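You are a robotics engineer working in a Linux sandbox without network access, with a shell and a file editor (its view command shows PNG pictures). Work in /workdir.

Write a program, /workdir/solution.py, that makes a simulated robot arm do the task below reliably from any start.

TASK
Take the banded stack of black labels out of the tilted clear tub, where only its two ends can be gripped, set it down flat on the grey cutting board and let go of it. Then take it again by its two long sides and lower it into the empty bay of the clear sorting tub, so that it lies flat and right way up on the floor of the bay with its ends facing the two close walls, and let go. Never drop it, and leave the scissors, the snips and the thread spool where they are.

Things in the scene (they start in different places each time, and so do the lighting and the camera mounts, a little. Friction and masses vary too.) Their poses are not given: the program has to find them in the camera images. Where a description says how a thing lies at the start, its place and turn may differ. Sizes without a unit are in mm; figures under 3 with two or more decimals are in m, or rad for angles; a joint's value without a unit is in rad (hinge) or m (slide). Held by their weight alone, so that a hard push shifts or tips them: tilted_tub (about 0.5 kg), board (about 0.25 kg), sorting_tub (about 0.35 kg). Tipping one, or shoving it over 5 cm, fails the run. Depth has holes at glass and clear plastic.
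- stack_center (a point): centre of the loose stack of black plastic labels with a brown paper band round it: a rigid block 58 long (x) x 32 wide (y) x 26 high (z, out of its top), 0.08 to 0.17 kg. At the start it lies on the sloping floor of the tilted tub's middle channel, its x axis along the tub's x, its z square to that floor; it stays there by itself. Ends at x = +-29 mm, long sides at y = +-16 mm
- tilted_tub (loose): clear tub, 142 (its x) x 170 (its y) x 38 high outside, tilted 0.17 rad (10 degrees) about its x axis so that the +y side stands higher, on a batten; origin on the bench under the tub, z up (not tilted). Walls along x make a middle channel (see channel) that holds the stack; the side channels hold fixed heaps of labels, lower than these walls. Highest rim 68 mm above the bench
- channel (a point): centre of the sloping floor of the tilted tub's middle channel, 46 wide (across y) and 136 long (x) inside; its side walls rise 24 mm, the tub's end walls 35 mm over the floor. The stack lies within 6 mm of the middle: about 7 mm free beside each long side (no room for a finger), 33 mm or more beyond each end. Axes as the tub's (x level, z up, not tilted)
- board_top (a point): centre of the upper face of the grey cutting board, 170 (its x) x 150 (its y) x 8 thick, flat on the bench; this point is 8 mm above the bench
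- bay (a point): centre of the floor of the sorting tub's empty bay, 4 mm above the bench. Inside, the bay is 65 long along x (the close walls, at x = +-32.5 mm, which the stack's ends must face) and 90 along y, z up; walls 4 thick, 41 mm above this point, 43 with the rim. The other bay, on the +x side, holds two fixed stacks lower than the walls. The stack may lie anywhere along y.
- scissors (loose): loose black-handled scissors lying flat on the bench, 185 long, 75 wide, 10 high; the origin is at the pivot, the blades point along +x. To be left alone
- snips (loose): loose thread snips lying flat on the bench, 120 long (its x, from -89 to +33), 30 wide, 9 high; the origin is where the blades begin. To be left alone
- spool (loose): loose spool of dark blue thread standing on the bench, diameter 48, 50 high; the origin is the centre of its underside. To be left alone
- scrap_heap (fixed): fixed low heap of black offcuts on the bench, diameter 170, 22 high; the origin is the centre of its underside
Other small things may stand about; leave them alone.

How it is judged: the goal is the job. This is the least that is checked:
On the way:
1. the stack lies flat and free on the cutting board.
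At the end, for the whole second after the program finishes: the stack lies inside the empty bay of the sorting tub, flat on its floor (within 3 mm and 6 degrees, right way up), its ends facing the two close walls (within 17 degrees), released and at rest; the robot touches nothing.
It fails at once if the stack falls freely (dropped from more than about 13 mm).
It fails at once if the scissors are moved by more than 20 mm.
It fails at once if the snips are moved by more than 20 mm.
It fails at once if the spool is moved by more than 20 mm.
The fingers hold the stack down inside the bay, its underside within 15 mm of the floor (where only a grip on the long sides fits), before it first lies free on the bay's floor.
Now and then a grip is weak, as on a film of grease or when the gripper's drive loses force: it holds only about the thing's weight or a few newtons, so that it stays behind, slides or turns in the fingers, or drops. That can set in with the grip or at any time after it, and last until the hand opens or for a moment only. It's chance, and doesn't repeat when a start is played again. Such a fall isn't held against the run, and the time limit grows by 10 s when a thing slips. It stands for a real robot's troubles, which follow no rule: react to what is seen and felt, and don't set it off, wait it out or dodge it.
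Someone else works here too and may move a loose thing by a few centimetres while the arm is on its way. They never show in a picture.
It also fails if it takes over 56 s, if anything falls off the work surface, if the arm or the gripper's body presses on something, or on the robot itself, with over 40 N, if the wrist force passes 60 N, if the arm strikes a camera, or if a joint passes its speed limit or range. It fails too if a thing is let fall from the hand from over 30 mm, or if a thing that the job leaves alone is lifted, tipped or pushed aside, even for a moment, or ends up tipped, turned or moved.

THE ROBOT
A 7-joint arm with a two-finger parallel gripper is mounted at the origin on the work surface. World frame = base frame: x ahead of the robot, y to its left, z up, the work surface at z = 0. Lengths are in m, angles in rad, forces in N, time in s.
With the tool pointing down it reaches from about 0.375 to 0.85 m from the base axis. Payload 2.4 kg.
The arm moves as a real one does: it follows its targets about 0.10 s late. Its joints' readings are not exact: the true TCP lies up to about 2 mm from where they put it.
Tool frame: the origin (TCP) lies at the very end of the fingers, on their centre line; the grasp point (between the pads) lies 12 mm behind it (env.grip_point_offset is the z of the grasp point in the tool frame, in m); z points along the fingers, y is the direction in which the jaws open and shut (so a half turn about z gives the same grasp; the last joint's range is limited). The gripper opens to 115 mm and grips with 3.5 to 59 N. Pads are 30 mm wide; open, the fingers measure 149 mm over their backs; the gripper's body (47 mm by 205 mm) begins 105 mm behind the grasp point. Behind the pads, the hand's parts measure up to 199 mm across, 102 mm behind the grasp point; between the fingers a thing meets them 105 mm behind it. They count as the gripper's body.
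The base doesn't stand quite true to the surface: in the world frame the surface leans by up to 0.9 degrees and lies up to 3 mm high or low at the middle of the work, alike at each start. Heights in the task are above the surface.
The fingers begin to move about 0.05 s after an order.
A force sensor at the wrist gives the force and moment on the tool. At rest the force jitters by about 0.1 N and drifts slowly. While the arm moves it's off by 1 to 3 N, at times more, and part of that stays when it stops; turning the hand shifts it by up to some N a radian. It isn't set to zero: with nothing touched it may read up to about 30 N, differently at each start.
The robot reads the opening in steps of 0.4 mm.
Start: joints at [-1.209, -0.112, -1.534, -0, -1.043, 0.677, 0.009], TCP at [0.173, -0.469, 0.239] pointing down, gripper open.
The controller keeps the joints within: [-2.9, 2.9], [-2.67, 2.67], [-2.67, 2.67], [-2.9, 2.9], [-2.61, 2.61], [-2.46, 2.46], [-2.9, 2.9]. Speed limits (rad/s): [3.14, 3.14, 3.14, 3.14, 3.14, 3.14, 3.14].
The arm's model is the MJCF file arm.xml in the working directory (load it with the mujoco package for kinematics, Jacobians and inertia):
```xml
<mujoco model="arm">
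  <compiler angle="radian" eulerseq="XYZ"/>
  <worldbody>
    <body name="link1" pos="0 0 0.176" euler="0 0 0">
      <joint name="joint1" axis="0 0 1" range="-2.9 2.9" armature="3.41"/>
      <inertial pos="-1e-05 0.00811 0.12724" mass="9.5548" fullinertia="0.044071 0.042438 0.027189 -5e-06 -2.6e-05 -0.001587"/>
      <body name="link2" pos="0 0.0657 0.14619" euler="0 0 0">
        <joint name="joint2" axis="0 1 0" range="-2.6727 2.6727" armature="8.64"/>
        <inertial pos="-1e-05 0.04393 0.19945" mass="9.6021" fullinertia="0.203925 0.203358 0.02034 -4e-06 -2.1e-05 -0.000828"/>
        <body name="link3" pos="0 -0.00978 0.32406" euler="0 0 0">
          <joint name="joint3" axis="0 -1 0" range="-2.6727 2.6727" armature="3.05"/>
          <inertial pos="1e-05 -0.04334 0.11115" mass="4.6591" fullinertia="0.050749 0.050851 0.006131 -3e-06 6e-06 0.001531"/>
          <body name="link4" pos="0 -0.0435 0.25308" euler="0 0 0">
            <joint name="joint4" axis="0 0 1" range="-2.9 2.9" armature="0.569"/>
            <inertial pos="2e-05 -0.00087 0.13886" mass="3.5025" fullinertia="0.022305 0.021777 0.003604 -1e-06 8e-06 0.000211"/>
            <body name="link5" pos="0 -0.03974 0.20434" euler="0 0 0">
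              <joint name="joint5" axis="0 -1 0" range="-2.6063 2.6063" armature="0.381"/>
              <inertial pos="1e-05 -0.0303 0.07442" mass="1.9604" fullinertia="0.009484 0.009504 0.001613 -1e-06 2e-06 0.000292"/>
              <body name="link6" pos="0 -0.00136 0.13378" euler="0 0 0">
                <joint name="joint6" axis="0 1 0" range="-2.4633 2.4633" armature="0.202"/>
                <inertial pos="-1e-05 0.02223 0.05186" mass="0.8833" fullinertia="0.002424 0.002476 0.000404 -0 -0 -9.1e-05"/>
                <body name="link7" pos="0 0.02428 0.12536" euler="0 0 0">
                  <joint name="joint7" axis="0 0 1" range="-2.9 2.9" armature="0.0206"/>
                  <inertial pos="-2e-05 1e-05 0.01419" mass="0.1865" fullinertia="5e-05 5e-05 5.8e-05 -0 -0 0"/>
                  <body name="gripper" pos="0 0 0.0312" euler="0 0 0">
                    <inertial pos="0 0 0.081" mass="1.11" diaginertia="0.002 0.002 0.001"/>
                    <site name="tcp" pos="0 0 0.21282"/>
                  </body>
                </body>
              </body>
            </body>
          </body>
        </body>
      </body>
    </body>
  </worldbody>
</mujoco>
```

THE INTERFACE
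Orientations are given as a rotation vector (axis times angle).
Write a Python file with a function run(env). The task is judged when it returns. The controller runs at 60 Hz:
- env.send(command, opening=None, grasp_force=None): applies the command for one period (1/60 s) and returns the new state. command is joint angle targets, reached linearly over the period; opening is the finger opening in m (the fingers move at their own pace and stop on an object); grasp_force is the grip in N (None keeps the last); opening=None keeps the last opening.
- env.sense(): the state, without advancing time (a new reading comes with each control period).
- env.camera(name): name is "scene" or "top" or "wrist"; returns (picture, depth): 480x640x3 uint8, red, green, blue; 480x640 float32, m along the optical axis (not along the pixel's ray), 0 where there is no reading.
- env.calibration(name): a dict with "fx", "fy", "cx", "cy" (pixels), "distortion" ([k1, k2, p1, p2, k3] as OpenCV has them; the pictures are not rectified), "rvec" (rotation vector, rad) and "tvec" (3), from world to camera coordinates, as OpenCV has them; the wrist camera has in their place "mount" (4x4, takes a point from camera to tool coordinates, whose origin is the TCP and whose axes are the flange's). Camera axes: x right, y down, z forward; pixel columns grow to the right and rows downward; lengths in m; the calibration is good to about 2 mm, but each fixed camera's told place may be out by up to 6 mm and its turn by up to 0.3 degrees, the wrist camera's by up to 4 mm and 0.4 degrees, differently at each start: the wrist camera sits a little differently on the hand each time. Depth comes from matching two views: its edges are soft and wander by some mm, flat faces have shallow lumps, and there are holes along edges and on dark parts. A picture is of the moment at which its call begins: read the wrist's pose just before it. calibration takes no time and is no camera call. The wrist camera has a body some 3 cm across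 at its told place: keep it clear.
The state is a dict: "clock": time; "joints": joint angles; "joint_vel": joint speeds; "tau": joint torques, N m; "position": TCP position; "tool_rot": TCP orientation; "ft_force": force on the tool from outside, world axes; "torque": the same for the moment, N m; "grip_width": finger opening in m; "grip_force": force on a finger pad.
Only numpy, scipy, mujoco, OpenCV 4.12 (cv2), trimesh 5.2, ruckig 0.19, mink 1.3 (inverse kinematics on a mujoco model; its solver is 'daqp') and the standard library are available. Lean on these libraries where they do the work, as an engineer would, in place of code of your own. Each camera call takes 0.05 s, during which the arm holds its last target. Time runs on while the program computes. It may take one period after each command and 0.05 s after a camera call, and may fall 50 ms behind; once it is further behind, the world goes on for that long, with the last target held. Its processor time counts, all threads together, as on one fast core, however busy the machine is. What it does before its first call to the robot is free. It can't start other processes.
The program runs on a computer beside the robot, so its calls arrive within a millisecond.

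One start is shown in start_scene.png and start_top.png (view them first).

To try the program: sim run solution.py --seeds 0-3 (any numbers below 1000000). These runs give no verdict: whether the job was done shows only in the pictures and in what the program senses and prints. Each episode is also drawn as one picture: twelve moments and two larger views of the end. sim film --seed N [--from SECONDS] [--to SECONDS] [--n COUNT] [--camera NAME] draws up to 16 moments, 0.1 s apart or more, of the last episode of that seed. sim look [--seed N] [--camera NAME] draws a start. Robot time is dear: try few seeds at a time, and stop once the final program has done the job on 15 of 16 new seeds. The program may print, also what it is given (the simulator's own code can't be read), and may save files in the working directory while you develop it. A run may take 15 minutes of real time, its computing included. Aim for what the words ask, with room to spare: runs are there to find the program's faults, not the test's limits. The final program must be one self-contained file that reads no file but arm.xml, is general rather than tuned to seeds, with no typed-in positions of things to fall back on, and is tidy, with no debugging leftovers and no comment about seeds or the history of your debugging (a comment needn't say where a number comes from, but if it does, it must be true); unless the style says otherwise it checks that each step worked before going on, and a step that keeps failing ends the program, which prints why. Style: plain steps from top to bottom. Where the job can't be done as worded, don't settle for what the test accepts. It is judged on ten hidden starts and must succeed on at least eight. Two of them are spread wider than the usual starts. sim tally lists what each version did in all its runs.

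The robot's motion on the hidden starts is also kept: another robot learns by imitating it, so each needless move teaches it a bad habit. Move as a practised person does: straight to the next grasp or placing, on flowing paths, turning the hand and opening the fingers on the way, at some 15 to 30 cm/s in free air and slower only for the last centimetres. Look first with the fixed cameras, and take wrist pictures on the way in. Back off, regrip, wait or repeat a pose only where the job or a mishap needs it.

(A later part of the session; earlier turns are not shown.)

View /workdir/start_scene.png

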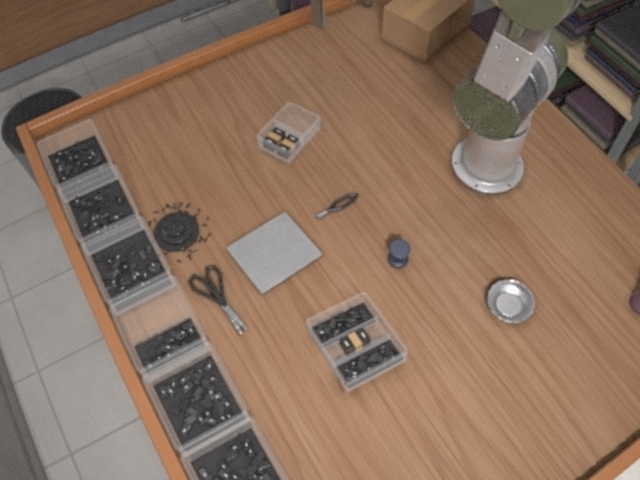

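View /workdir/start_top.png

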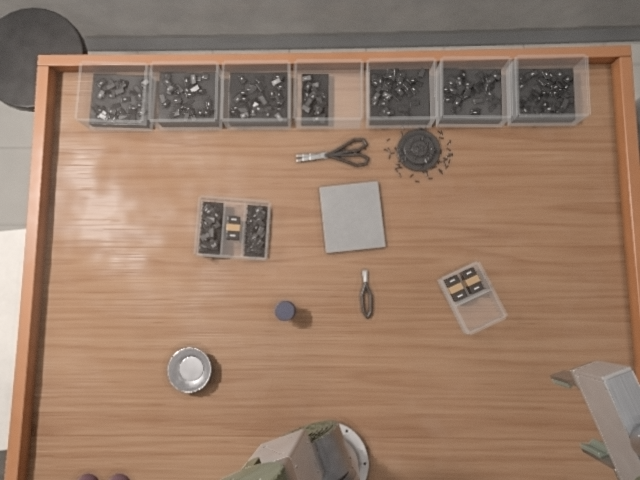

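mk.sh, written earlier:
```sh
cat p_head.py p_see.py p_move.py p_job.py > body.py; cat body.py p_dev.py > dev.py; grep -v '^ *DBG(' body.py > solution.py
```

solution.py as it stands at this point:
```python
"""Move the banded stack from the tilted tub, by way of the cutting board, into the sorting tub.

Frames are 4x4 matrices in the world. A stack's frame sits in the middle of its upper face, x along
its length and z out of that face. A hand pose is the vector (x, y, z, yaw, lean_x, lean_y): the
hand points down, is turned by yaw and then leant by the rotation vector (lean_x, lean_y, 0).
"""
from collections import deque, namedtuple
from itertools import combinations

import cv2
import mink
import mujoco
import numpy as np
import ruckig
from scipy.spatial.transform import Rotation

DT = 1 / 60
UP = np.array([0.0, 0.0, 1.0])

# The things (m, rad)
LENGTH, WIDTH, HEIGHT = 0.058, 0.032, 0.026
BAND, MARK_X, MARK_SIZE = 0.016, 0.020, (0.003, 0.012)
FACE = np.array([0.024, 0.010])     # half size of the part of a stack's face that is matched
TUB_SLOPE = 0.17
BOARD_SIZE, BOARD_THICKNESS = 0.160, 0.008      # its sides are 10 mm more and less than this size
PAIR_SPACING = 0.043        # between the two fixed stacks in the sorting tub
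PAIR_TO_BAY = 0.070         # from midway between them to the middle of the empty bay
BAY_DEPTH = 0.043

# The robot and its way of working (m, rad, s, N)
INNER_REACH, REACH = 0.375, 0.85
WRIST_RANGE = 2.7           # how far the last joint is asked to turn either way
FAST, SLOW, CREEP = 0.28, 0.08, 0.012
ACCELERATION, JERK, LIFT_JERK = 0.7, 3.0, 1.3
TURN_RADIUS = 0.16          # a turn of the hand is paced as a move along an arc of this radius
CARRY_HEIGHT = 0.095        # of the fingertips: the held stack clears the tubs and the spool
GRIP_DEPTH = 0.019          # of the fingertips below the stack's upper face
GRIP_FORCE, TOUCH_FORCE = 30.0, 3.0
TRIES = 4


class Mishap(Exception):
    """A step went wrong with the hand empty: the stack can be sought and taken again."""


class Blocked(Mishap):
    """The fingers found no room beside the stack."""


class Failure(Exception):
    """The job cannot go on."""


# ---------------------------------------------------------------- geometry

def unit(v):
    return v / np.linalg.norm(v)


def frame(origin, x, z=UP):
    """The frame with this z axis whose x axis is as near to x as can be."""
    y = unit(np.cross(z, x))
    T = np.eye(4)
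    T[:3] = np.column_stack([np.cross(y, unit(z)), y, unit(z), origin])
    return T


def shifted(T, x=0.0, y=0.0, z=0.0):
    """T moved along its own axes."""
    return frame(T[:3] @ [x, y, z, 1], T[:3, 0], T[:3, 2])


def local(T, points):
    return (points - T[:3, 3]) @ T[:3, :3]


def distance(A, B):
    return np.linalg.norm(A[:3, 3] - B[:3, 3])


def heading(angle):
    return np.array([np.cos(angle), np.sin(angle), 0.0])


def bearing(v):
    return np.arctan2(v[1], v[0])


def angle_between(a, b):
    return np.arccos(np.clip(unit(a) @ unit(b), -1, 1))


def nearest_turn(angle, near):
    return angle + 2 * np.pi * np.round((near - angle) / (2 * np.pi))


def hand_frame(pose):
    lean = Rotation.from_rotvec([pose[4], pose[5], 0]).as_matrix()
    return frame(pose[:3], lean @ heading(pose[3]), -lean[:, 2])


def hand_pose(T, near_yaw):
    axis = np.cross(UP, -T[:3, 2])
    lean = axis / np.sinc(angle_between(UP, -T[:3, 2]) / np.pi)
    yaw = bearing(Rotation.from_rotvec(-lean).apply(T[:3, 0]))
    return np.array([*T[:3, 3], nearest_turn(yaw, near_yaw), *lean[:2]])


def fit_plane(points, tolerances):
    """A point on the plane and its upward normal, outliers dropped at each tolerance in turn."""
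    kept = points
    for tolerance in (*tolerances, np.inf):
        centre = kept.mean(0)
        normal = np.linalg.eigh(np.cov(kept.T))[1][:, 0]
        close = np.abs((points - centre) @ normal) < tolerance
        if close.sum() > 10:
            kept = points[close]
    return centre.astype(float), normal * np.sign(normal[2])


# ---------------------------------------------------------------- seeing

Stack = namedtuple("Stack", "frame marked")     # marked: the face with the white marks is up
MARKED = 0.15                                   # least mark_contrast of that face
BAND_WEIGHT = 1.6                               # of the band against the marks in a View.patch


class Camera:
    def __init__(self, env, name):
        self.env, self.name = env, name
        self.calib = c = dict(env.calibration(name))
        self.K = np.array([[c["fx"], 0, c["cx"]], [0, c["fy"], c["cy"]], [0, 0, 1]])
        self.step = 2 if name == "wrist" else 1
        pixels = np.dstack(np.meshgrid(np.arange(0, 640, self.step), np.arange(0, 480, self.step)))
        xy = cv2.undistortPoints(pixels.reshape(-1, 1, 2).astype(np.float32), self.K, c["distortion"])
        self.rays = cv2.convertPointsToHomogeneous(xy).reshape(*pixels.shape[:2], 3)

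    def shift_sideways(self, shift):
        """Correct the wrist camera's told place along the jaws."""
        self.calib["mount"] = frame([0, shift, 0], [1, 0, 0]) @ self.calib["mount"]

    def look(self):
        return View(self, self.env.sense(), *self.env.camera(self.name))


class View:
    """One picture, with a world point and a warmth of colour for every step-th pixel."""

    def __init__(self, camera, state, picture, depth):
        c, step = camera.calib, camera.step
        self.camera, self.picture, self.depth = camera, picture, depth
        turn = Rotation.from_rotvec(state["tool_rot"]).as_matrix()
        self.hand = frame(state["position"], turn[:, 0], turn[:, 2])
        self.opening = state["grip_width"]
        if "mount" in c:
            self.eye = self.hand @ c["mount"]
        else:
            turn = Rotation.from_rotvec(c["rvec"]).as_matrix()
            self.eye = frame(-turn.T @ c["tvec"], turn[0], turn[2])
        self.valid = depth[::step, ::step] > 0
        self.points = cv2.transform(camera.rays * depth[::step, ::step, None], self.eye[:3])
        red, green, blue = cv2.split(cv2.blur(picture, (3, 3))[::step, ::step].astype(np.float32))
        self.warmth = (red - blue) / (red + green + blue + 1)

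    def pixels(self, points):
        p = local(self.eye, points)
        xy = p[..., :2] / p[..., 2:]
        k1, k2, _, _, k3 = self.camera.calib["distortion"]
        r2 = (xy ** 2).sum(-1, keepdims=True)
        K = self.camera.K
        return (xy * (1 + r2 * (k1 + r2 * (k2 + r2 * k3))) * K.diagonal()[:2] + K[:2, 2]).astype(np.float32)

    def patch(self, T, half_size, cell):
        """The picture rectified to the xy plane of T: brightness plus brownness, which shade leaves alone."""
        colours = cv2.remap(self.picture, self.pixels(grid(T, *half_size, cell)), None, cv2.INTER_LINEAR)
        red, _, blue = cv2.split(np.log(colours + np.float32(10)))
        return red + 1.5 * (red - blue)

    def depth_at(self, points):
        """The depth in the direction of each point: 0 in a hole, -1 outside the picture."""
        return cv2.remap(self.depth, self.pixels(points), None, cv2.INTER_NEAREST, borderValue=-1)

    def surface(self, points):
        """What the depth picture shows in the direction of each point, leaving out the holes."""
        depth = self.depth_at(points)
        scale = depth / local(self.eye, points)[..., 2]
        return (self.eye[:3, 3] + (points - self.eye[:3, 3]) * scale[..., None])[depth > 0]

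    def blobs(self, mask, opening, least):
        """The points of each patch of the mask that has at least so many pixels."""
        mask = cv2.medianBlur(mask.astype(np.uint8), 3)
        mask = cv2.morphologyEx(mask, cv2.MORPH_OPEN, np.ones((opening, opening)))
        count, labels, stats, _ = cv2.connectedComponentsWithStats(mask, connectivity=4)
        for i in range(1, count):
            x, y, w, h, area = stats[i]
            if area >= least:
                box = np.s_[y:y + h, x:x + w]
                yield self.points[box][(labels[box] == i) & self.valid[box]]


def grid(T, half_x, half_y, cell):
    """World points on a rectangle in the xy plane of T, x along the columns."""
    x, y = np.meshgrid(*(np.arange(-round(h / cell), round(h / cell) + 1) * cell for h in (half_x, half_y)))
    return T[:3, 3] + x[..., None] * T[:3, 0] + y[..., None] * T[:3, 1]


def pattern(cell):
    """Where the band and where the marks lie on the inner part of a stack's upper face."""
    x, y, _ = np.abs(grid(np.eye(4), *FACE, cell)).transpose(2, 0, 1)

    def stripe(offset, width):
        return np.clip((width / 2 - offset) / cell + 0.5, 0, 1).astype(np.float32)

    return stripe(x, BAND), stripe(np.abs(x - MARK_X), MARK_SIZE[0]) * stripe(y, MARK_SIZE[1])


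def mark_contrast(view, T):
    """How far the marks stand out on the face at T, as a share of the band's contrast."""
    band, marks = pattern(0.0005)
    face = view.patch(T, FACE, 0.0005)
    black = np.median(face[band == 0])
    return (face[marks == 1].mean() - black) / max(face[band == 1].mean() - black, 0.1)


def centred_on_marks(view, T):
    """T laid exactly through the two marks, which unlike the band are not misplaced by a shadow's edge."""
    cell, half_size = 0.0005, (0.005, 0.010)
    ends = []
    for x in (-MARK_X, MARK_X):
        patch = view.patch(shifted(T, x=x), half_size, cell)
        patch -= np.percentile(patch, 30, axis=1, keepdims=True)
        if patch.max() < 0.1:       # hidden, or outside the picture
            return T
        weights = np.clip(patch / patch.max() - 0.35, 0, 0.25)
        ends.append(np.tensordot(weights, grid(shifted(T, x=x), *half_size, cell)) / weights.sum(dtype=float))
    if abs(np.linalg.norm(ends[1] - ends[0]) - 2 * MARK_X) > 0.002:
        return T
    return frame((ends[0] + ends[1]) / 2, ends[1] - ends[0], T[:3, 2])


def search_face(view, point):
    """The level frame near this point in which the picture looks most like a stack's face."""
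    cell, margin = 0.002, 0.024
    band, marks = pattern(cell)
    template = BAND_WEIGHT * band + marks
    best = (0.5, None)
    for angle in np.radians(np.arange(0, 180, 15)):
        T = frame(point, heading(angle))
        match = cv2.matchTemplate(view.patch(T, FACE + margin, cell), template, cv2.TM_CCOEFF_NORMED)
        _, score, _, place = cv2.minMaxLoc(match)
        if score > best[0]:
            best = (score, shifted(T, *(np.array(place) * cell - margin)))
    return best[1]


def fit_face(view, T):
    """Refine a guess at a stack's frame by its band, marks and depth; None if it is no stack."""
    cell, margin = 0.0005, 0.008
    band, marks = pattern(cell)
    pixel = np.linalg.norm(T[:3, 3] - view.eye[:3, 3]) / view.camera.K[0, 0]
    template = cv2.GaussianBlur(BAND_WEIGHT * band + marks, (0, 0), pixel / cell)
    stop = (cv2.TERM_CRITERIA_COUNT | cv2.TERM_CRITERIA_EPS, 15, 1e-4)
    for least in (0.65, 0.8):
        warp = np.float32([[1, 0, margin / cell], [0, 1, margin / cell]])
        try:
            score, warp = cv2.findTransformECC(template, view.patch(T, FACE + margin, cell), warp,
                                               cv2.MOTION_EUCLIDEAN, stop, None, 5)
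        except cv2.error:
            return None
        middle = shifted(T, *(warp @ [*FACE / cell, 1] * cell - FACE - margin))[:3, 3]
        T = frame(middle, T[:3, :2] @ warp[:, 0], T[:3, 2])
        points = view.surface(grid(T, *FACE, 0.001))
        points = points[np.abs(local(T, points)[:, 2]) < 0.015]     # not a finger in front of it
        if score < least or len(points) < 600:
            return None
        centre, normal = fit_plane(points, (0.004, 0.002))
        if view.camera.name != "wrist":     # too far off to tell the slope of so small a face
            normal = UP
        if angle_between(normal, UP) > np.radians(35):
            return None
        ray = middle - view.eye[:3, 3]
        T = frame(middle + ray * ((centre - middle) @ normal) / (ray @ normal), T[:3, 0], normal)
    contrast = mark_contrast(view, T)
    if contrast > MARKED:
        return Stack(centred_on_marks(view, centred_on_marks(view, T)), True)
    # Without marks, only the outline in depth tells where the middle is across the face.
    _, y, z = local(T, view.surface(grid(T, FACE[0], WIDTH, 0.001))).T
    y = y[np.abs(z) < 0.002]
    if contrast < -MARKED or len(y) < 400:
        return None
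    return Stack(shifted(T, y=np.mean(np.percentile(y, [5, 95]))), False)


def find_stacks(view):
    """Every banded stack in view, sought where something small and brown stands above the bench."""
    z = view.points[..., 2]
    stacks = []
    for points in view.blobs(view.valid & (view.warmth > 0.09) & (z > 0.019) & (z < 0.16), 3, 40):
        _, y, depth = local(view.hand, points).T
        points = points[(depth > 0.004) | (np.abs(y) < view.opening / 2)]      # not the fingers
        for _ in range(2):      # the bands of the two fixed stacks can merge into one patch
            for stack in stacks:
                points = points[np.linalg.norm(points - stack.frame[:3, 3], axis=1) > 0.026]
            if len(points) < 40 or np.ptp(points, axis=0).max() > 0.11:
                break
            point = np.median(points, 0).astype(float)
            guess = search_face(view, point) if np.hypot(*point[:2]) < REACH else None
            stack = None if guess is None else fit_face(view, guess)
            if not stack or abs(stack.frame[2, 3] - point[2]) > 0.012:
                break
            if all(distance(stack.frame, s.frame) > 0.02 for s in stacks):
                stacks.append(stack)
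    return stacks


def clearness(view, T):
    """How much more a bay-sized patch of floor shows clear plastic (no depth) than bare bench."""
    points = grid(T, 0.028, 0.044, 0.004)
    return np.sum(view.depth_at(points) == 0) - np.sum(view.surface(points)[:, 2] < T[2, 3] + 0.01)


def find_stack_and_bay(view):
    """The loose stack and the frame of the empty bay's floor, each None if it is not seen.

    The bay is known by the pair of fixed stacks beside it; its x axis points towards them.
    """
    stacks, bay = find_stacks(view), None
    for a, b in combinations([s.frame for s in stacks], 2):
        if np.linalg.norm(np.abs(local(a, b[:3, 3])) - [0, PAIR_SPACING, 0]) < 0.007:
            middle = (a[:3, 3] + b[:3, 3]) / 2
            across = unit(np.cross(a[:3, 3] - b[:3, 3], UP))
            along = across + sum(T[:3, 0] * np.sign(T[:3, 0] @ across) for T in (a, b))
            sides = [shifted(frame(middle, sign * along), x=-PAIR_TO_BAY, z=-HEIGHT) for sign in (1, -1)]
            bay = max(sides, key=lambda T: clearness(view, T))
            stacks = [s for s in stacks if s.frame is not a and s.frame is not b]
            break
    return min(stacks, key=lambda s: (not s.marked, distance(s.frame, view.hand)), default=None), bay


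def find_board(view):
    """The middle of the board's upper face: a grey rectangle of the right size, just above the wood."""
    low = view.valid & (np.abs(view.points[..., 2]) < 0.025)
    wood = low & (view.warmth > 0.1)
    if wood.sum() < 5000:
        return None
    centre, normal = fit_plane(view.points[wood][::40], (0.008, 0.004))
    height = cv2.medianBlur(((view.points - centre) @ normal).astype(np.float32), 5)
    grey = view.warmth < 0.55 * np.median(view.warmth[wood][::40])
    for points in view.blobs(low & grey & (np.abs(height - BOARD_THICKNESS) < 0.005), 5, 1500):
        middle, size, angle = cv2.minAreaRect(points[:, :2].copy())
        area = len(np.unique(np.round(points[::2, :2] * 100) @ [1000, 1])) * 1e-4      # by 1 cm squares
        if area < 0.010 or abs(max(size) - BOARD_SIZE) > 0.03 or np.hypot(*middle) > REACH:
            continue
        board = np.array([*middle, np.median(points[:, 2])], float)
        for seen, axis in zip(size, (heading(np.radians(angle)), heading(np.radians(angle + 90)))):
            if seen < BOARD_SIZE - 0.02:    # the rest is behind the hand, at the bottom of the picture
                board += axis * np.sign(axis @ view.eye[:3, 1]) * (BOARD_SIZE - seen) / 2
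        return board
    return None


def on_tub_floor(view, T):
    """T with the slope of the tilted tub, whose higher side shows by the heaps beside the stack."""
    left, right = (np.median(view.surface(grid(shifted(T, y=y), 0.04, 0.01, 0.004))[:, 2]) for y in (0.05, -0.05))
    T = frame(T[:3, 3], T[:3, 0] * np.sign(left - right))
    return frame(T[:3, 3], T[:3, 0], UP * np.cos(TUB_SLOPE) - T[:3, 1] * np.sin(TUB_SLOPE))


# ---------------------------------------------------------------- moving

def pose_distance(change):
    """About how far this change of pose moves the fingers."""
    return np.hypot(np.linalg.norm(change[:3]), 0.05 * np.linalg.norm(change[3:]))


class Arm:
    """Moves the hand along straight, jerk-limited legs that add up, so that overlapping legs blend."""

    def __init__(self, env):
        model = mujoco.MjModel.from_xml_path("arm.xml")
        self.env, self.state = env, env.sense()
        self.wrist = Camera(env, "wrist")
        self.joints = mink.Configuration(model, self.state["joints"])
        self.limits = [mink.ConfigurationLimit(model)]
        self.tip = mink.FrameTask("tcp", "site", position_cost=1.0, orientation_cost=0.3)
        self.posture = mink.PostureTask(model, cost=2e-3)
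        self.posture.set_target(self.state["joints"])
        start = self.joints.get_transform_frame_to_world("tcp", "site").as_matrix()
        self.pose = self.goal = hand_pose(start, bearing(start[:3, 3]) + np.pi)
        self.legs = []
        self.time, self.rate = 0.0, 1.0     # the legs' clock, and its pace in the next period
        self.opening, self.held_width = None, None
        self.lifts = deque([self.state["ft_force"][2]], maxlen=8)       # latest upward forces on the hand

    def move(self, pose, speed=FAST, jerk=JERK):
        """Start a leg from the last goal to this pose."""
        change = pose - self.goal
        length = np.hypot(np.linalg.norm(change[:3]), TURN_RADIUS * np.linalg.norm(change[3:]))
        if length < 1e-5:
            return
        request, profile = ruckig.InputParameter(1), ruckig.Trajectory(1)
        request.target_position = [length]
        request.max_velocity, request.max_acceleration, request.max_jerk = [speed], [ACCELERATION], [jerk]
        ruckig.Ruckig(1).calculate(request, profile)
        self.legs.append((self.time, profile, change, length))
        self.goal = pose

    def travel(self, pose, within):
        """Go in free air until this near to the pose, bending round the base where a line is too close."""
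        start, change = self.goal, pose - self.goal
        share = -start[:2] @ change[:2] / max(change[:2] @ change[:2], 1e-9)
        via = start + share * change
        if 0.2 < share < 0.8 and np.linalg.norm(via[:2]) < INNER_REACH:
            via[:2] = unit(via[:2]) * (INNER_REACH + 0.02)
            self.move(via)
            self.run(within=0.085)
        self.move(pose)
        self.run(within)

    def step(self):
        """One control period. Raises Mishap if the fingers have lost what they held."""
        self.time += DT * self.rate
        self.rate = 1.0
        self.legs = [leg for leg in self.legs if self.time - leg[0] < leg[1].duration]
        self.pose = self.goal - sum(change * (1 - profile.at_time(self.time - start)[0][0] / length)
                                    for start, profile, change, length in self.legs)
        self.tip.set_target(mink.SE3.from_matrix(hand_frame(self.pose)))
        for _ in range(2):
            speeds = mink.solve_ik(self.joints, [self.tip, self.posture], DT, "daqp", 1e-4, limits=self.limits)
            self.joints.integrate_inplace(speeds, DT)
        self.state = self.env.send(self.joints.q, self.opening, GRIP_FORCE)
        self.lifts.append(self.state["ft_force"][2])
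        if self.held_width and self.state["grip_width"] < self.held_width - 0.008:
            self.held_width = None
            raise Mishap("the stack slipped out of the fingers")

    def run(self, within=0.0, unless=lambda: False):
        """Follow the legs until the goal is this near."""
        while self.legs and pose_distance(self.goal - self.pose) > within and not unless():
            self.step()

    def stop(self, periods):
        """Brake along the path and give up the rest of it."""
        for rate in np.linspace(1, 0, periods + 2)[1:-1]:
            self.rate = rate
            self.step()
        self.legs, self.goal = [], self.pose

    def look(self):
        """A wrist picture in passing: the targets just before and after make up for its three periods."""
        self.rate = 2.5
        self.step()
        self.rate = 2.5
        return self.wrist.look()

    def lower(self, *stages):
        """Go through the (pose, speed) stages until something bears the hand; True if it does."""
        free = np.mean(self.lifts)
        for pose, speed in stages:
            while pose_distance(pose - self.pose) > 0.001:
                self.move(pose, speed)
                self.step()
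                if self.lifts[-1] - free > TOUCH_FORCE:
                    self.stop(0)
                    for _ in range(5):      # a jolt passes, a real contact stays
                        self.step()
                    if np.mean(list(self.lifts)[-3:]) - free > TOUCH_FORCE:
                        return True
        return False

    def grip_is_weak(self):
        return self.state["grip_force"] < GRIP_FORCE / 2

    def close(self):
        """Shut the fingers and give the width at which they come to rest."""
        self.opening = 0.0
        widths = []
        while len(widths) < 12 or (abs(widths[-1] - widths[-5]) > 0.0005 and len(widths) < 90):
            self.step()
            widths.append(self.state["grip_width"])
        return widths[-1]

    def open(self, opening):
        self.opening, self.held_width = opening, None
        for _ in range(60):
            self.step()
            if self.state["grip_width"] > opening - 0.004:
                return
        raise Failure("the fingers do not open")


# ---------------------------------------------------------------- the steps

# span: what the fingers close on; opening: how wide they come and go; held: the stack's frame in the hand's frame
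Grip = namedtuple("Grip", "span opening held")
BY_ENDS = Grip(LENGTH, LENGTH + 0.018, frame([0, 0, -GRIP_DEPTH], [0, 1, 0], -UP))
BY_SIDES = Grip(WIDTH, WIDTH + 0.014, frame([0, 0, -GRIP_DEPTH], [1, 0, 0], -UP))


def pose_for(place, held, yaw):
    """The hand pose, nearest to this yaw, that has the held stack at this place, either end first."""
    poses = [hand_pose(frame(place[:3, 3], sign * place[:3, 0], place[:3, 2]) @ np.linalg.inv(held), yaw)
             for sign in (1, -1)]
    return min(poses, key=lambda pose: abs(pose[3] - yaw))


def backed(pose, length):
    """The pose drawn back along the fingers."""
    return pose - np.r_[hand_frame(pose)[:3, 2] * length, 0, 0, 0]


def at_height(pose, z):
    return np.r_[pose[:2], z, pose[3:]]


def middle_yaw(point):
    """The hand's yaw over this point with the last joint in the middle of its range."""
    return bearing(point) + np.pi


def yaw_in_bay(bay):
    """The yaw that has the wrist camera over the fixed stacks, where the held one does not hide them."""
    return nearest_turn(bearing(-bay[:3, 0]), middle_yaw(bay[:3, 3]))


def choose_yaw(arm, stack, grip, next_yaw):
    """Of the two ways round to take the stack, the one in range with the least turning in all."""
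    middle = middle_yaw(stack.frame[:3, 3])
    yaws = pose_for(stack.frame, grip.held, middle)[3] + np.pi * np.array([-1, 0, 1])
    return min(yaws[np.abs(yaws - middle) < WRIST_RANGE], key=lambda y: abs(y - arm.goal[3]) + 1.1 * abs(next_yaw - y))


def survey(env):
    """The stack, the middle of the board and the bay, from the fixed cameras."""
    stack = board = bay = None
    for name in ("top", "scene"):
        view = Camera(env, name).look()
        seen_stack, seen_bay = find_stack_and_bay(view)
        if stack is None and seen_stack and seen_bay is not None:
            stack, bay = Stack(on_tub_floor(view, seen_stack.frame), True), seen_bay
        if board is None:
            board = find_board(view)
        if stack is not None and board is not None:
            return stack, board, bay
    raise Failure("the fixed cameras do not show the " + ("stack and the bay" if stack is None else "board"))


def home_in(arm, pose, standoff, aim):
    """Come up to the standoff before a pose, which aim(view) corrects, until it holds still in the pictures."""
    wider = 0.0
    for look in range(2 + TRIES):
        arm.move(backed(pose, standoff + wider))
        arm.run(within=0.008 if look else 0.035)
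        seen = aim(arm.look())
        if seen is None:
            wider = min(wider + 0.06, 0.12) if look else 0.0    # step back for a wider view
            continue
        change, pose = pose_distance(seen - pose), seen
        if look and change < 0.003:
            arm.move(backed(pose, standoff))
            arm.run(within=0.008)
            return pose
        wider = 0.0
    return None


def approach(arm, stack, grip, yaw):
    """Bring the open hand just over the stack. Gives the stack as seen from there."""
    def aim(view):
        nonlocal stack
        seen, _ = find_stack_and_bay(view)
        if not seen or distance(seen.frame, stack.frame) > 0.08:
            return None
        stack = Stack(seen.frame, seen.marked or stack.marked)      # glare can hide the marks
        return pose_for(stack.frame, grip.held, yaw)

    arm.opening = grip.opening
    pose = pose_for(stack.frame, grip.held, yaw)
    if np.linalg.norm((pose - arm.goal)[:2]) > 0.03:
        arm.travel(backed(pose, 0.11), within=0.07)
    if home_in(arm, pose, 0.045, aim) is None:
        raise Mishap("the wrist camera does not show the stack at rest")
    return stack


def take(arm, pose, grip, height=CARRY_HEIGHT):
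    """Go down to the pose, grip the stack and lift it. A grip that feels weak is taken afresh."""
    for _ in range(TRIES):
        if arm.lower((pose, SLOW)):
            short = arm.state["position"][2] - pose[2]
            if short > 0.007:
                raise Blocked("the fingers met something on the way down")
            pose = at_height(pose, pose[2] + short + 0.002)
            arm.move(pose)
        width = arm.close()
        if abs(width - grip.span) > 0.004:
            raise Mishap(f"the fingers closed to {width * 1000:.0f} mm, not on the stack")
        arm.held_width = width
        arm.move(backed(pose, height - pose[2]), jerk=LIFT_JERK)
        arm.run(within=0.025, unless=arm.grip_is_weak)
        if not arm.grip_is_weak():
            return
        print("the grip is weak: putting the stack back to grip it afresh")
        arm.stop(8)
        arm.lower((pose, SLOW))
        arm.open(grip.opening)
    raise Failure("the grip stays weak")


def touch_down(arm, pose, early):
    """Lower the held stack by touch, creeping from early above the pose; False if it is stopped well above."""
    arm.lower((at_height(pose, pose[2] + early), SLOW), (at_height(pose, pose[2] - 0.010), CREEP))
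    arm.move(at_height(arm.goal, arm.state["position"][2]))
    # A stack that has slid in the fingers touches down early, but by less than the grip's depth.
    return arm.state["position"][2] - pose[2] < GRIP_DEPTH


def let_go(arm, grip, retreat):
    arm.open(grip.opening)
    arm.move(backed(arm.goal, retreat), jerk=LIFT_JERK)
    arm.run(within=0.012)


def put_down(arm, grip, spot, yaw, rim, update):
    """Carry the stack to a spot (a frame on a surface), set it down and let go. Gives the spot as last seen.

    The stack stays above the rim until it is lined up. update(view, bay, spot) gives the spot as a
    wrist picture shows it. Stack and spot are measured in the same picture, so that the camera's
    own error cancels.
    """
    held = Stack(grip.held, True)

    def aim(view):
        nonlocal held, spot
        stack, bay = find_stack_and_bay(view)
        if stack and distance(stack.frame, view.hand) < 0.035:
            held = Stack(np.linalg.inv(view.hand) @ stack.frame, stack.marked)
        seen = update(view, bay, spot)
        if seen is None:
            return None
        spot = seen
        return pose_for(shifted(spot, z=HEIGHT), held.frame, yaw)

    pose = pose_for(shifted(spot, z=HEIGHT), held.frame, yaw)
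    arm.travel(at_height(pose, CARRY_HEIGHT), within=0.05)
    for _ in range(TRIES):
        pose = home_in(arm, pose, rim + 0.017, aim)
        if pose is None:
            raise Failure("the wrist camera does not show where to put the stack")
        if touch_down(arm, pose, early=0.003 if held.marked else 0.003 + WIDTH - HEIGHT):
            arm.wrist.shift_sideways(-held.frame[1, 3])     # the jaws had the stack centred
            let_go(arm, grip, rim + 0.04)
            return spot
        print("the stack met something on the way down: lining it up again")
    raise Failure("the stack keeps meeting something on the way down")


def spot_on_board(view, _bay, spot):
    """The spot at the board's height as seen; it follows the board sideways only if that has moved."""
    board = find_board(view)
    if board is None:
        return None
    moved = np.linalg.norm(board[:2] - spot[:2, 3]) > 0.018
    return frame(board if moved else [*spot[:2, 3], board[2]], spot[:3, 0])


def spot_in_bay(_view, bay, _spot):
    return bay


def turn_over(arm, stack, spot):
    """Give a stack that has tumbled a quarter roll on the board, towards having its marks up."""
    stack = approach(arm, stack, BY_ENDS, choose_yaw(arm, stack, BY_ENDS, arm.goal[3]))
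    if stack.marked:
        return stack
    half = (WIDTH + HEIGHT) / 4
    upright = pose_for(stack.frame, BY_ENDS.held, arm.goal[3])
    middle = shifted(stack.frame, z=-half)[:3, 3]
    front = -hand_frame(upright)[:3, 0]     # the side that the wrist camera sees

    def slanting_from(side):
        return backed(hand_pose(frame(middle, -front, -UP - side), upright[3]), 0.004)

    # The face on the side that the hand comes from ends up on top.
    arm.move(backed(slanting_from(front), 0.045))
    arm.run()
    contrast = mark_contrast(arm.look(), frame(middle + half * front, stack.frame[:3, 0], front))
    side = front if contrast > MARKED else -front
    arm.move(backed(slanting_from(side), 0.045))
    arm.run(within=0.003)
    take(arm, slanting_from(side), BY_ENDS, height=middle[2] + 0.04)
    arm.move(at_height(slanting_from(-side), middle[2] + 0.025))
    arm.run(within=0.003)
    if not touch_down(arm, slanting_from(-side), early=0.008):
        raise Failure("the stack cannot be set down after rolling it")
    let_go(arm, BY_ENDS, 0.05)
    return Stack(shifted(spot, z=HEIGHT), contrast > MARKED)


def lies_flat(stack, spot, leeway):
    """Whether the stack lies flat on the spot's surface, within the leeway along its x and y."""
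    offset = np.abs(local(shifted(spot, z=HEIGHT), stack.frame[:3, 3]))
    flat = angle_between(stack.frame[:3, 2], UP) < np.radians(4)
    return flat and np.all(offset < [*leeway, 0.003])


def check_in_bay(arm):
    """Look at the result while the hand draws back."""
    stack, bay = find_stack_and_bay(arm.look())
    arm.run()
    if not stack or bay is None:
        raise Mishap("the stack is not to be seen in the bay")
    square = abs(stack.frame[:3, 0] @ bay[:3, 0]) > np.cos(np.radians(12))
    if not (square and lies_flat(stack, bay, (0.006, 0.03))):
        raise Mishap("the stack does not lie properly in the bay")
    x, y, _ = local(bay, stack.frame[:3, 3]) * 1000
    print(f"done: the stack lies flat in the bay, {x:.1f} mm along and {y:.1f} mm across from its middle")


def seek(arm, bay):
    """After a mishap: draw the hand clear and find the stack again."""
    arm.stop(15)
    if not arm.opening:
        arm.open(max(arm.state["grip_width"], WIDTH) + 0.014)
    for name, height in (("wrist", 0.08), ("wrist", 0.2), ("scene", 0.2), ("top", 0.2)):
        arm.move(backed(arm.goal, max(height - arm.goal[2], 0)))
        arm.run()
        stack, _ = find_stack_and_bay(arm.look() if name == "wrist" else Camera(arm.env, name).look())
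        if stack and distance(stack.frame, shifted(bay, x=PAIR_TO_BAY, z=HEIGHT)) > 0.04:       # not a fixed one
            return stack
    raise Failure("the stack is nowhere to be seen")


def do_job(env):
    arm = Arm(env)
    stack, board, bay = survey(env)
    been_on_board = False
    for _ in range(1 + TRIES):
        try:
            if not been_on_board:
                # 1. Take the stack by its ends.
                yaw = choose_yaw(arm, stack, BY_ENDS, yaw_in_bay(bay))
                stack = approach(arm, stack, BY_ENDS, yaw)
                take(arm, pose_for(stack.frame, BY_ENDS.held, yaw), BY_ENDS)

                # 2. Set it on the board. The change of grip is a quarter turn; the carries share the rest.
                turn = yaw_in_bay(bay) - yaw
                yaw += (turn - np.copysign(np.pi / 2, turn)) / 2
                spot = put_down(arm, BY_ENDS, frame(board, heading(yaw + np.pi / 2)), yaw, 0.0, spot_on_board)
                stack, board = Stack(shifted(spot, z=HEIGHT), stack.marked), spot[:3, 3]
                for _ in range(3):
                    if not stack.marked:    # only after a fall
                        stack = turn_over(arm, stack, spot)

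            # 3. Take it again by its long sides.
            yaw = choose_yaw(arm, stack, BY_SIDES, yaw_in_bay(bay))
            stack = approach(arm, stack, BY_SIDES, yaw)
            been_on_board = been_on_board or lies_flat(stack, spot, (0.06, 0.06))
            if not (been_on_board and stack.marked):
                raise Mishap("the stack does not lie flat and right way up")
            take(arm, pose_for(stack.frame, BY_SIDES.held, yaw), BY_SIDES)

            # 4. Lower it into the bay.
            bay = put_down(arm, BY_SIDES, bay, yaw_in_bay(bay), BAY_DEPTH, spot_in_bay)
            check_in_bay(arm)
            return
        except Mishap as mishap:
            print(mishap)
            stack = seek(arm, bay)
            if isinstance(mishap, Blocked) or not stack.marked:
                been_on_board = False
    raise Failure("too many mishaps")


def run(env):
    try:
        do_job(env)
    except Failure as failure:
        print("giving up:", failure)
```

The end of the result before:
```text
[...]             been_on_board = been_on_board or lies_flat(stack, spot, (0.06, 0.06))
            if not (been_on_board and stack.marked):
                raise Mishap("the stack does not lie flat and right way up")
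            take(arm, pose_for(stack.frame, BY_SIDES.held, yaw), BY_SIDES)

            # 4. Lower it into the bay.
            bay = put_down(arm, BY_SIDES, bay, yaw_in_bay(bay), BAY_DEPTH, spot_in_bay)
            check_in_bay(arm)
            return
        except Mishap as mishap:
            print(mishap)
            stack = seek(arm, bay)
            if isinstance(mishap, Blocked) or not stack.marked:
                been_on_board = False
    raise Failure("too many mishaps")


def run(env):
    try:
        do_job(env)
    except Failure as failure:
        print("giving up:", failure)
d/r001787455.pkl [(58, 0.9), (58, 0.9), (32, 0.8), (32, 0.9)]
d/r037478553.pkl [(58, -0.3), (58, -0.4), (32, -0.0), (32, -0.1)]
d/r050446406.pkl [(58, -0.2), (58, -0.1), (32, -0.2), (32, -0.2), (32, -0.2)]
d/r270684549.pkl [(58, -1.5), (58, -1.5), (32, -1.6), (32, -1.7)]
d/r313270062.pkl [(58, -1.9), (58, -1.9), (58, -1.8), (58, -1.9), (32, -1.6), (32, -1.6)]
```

```bash
cd /workdir; python - <<'E'
j=open('p_job.py').read()
j=j.replace('''    arm.lower((at_height(pose, pose[2] + early), SLOW), (at_height(pose, pose[2] - 0.010), CREEP))
''','''    creep = (at_height(pose, pose[2] - 0.010), CREEP)
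    arm.lower((at_height(pose, pose[2] + early), SLOW), creep)
    if arm.state["position"][2] > pose[2] + early:      # make sure that it was no drift of the force sensor
        arm.lower(creep)
''')
open('p_job.py','w').write(j)
E
sh mk.sh; sim run solution.py --seeds 100-107
```

```text
seed 100: ran (17.88 s, 0.05 s of it while the program computed)
  peaks (forces smoothed over 0.04 s; joint_speed as a share of its limit): {'wrist_N': 4.24, 'joint_speed': 0.69}
  printed:
    done: the stack lies flat in the bay, -0.4 mm along and -1.6 mm across from its middle
seed 101: ran (16.42 s, 0.07 s of it while the program computed)
  peaks (forces smoothed over 0.04 s; joint_speed as a share of its limit): {'wrist_N': 7.33, 'joint_speed': 0.7}
  printed:
    done: the stack lies flat in the bay, 0.4 mm along and 0.3 mm across from its middle
seed 102: ran (17.92 s, 0.05 s of it while the program computed)
  peaks (forces smoothed over 0.04 s; joint_speed as a share of its limit): {'wrist_N': 5.6, 'joint_speed': 0.69}; upsets: ['board was moved 26 mm at 2.3 s']
  printed:
    done: the stack lies flat in the bay, 0.4 mm along and -0.9 mm across from its middle
seed 103: ran (16.91 s, 0.07 s of it while the program computed)
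  peaks (forces smoothed over 0.04 s; joint_speed as a share of its limit): {'wrist_N': 7.06, 'joint_speed': 0.7}; upsets: ['board was moved 18 mm at 3.0 s']
  printed:
    done: the stack lies flat in the bay, 0.8 mm along and -0.0 mm across from its middle
seed 104: ran (17.58 s)
  peaks (forces smoothed over 0.04 s; joint_speed as a share of its limit): {'wrist_N': 5.78, 'joint_speed': 0.69}
  printed:
    done: the stack lies flat in the bay, 0.5 mm along and -0.6 mm across from its middle
seed 105: ran (18.1 s)
  peaks (forces smoothed over 0.04 s; joint_speed as a share of its limit): {'wrist_N': 6.82, 'joint_speed': 0.69}; upsets: ['board was moved 29 mm at 1.9 s']
  printed:
    done: the stack lies flat in the bay, 0.4 mm along and -0.7 mm across from its middle
seed 106: ran (16.49 s, 0.06 s of it while the program computed)
  peaks (forces smoothed over 0.04 s; joint_speed as a share of its limit): {'wrist_N': 6.25, 'joint_speed': 0.69}
  printed:
    done: the stack lies flat in the bay, 0.1 mm along and 0.7 mm across from its middle
seed 107: ran (17.27 s, 0.07 s of it while the program computed)
  peaks (forces smoothed over 0.04 s; joint_speed as a share of its limit): {'wrist_N': 6.52, 'joint_speed': 0.69}
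  printed:
    done: the stack lies flat in the bay, 0.4 mm along and -0.3 mm across from its middle
seed 100 drawn, picture: /workdir/pics/film_33_100.png
seed 101 drawn, picture: /workdir/pics/film_33_101.png
seed 102 drawn, picture: /workdir/pics/film_33_102.png
seed 103 drawn, picture: /workdir/pics/film_33_103.png
seed 104 drawn, picture: /workdir/pics/film_33_104.png
seed 105 drawn, picture: /workdir/pics/film_33_105.png
seed 106 drawn, picture: /workdir/pics/film_33_106.png
seed 107 drawn, picture: /workdir/pics/film_33_107.png
8 run
```

```bash
cd /workdir; sim run solution.py --seeds 108-115
```

View /workdir/pics/film_33_105.png

```text
seed 108: ran (18.05 s, 0.07 s of it while the program computed)
  peaks (forces smoothed over 0.04 s; joint_speed as a share of its limit): {'wrist_N': 4.79, 'joint_speed': 0.69}; upsets: ['board was moved 27 mm at 1.8 s']
  printed:
    done: the stack lies flat in the bay, 0.2 mm along and -0.8 mm across from its middle
seed 109: ran (16.89 s, 0.07 s of it while the program computed)
  peaks (forces smoothed over 0.04 s; joint_speed as a share of its limit): {'wrist_N': 5.11, 'joint_speed': 0.7}
  printed:
    done: the stack lies flat in the bay, 0.5 mm along and 0.2 mm across from its middle
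seed 110: ran (16.5 s, 0.07 s of it while the program computed)
  peaks (forces smoothed over 0.04 s; joint_speed as a share of its limit): {'wrist_N': 5.57, 'joint_speed': 0.69}
  printed:
    done: the stack lies flat in the bay, 0.8 mm along and 0.1 mm across from its middle
seed 111: ran (17.49 s, 0.06 s of it while the program computed)
  peaks (forces smoothed over 0.04 s; joint_speed as a share of its limit): {'wrist_N': 11.0, 'joint_speed': 0.69}
  printed:
    done: the stack lies flat in the bay, 0.4 mm along and -0.6 mm across from its middle
seed 112: ran (18.87 s)
  peaks (forces smoothed over 0.04 s; joint_speed as a share of its limit): {'wrist_N': 4.15, 'joint_speed': 0.69}
  printed:
    done: the stack lies flat in the bay, 0.3 mm along and -0.5 mm across from its middle
seed 113: ran (17.6 s)
  peaks (forces smoothed over 0.04 s; joint_speed as a share of its limit): {'wrist_N': 5.92, 'joint_speed': 0.7}
  printed:
    done: the stack lies flat in the bay, 0.0 mm along and -0.2 mm across from its middle
seed 114: ran (16.73 s)
  peaks (forces smoothed over 0.04 s; joint_speed as a share of its limit): {'wrist_N': 10.04, 'joint_speed': 0.7}
  printed:
    done: the stack lies flat in the bay, 1.0 mm along and 0.5 mm across from its middle
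seed 115: ran (16.12 s)
  peaks (forces smoothed over 0.04 s; joint_speed as a share of its limit): {'wrist_N': 7.47, 'joint_speed': 0.68}
  printed:
    done: the stack lies flat in the bay, 1.0 mm along and 0.5 mm across from its middle
seed 108 drawn, picture: /workdir/pics/film_41_108.png
seed 109 drawn, picture: /workdir/pics/film_41_109.png
seed 110 drawn, picture: /workdir/pics/film_41_110.png
seed 111 drawn, picture: /workdir/pics/film_41_111.png
seed 112 drawn, picture: /workdir/pics/film_41_112.png
seed 113 drawn, picture: /workdir/pics/film_41_113.png
seed 114 drawn, picture: /workdir/pics/film_41_114.png
seed 115 drawn, picture: /workdir/pics/film_41_115.png
8 run
```

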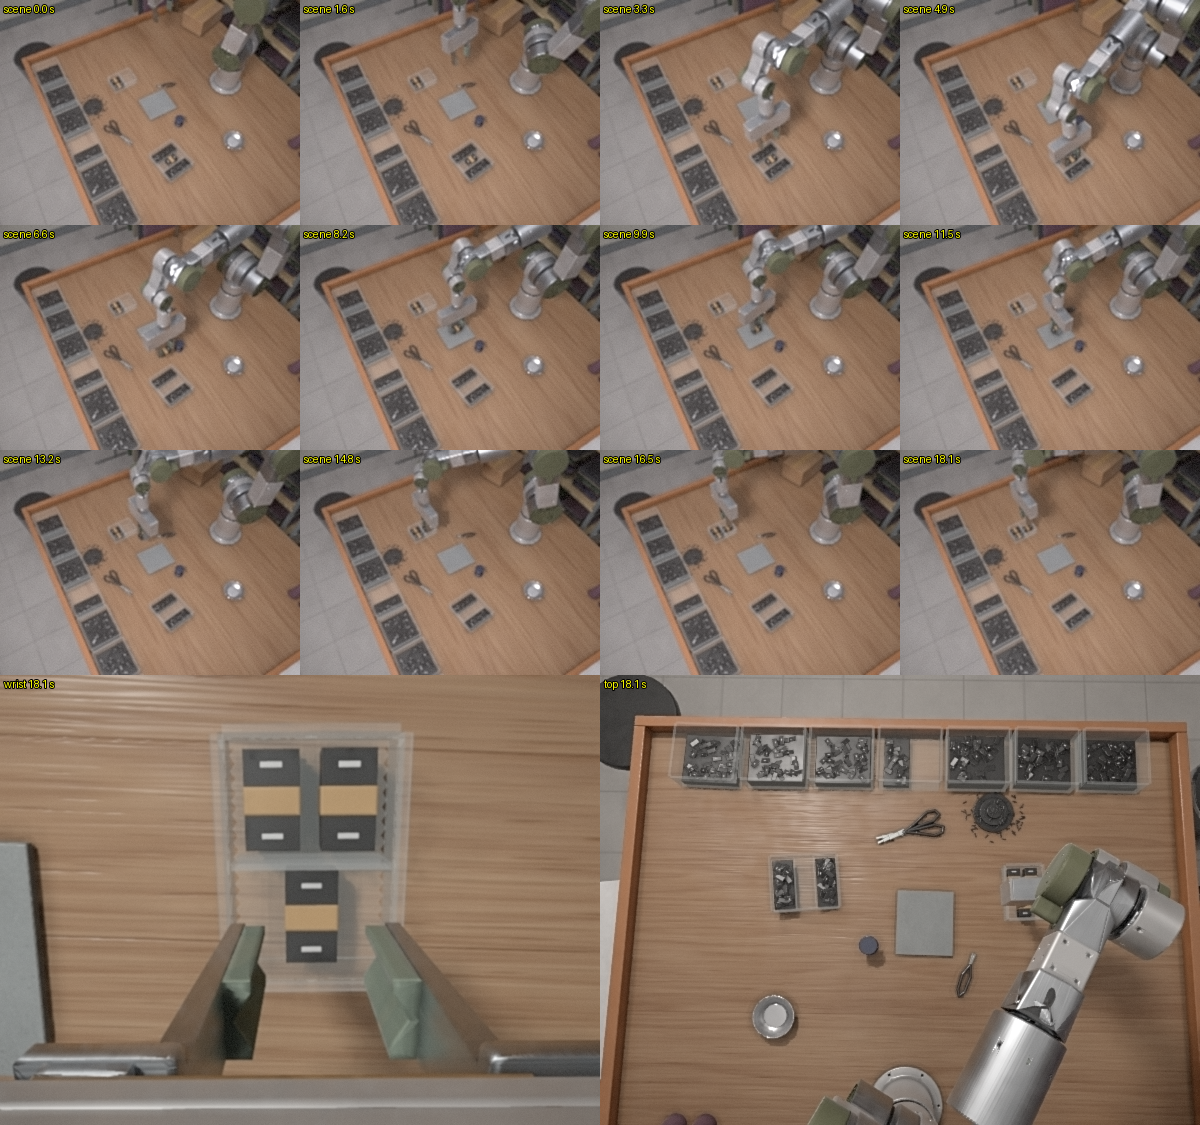

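```bash
cd /workdir; python - <<'E'
import cv2,glob,numpy as np
f=sorted(glob.glob('pics/film_*_1[01][0-9].png'),key=lambda s:s[-7:])
t=[cv2.resize(cv2.imread(x)[675:],(600,225)) for x in f]; print(len(t))
t+=[t[0]*0]*(-len(t)%3)
cv2.imwrite('/tmp/ends.png',np.vstack([np.hstack(t[i:i+3]) for i in range(0,len(t),3)]))
E
sim tally; grep -n "DBG\|seed\|open(\"" solution.py; mkdir -p /tmp/devfiles; mv d p_*.py body.py dev.py t*.py v*.py kin.py off.py redo.py rim.py roll.py sh.py cap.py explore.py mk.sh [abc].png /tmp/devfiles; rm -rf __pycache__; ls
```

View /tmp/ends.png

```text
16
version 1, cap.py: 1 runs, on seeds 0; peak wrist force 1 N, highest fall 0 mm, largest shift of a thing to be left alone 0 mm
version 2, cap.py: 7 runs, on seeds 1-7; peak wrist force 1 N, highest fall 0 mm, largest shift of a thing to be left alone 0 mm
version 3, explore.py: 1 runs, on seeds 0; peak wrist force 1 N, highest fall 0 mm, largest shift of a thing to be left alone 0 mm
version 4, explore.py: 1 runs, on seeds 0; peak wrist force 3 N, highest fall 0 mm, largest shift of a thing to be left alone 0 mm
version 5, dev.py: 1 runs, on seeds 0; peak wrist force 5 N, highest fall 0 mm, largest shift of a thing to be left alone 0 mm
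version 6, dev.py: 4 runs, on seeds 1-4; peak wrist force 7 N, highest fall 0 mm, largest shift of a thing to be left alone 0 mm
version 7, dev.py: 6 runs, on seeds 3-8; peak wrist force 7 N, highest fall 0 mm, largest shift of a thing to be left alone 0 mm
version 8, roll.py: 1 runs, on seeds 9; peak wrist force 9 N, highest fall 0 mm, largest shift of a thing to be left alone 0 mm
version 9, t1.py: 1 runs, on seeds 10; peak wrist force 8 N, highest fall 0 mm, largest shift of a thing to be left alone 0 mm
version 10, t2.py: 1 runs, on seeds 11; peak wrist force 32 N, highest fall 1 mm, largest shift of a thing to be left alone 10 mm
version 11, t2.py: 1 runs, on seeds 11; peak wrist force 8 N, highest fall 0 mm, largest shift of a thing to be left alone 0 mm
version 12, solution.py as it stands: 16 runs, on seeds 100-115; peak wrist force 11 N, highest fall 0 mm, largest shift of a thing to be left alone 0 mm
arm.xml
pics
solution.py
start_scene.png
start_top.png
```

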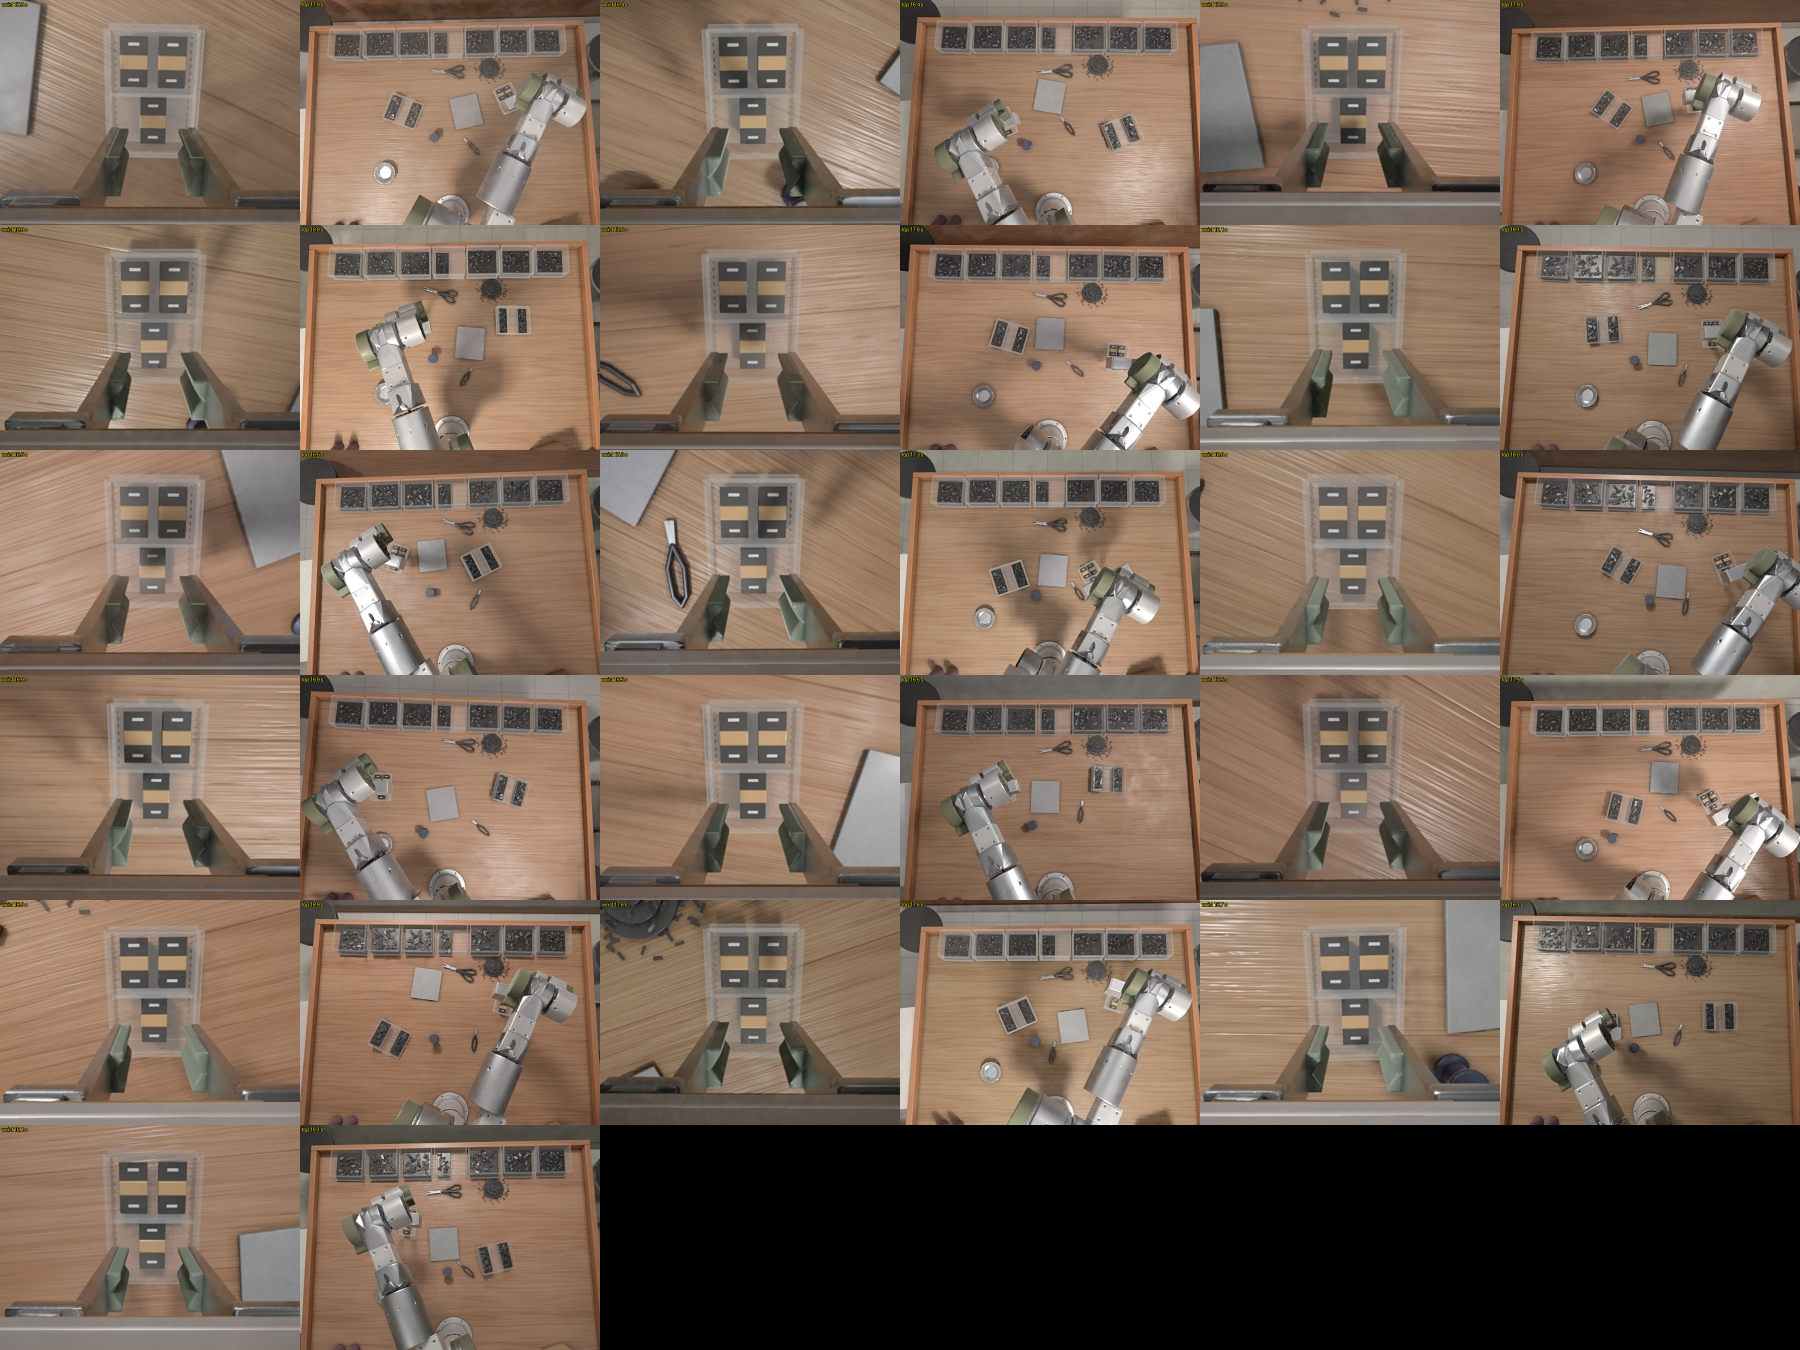

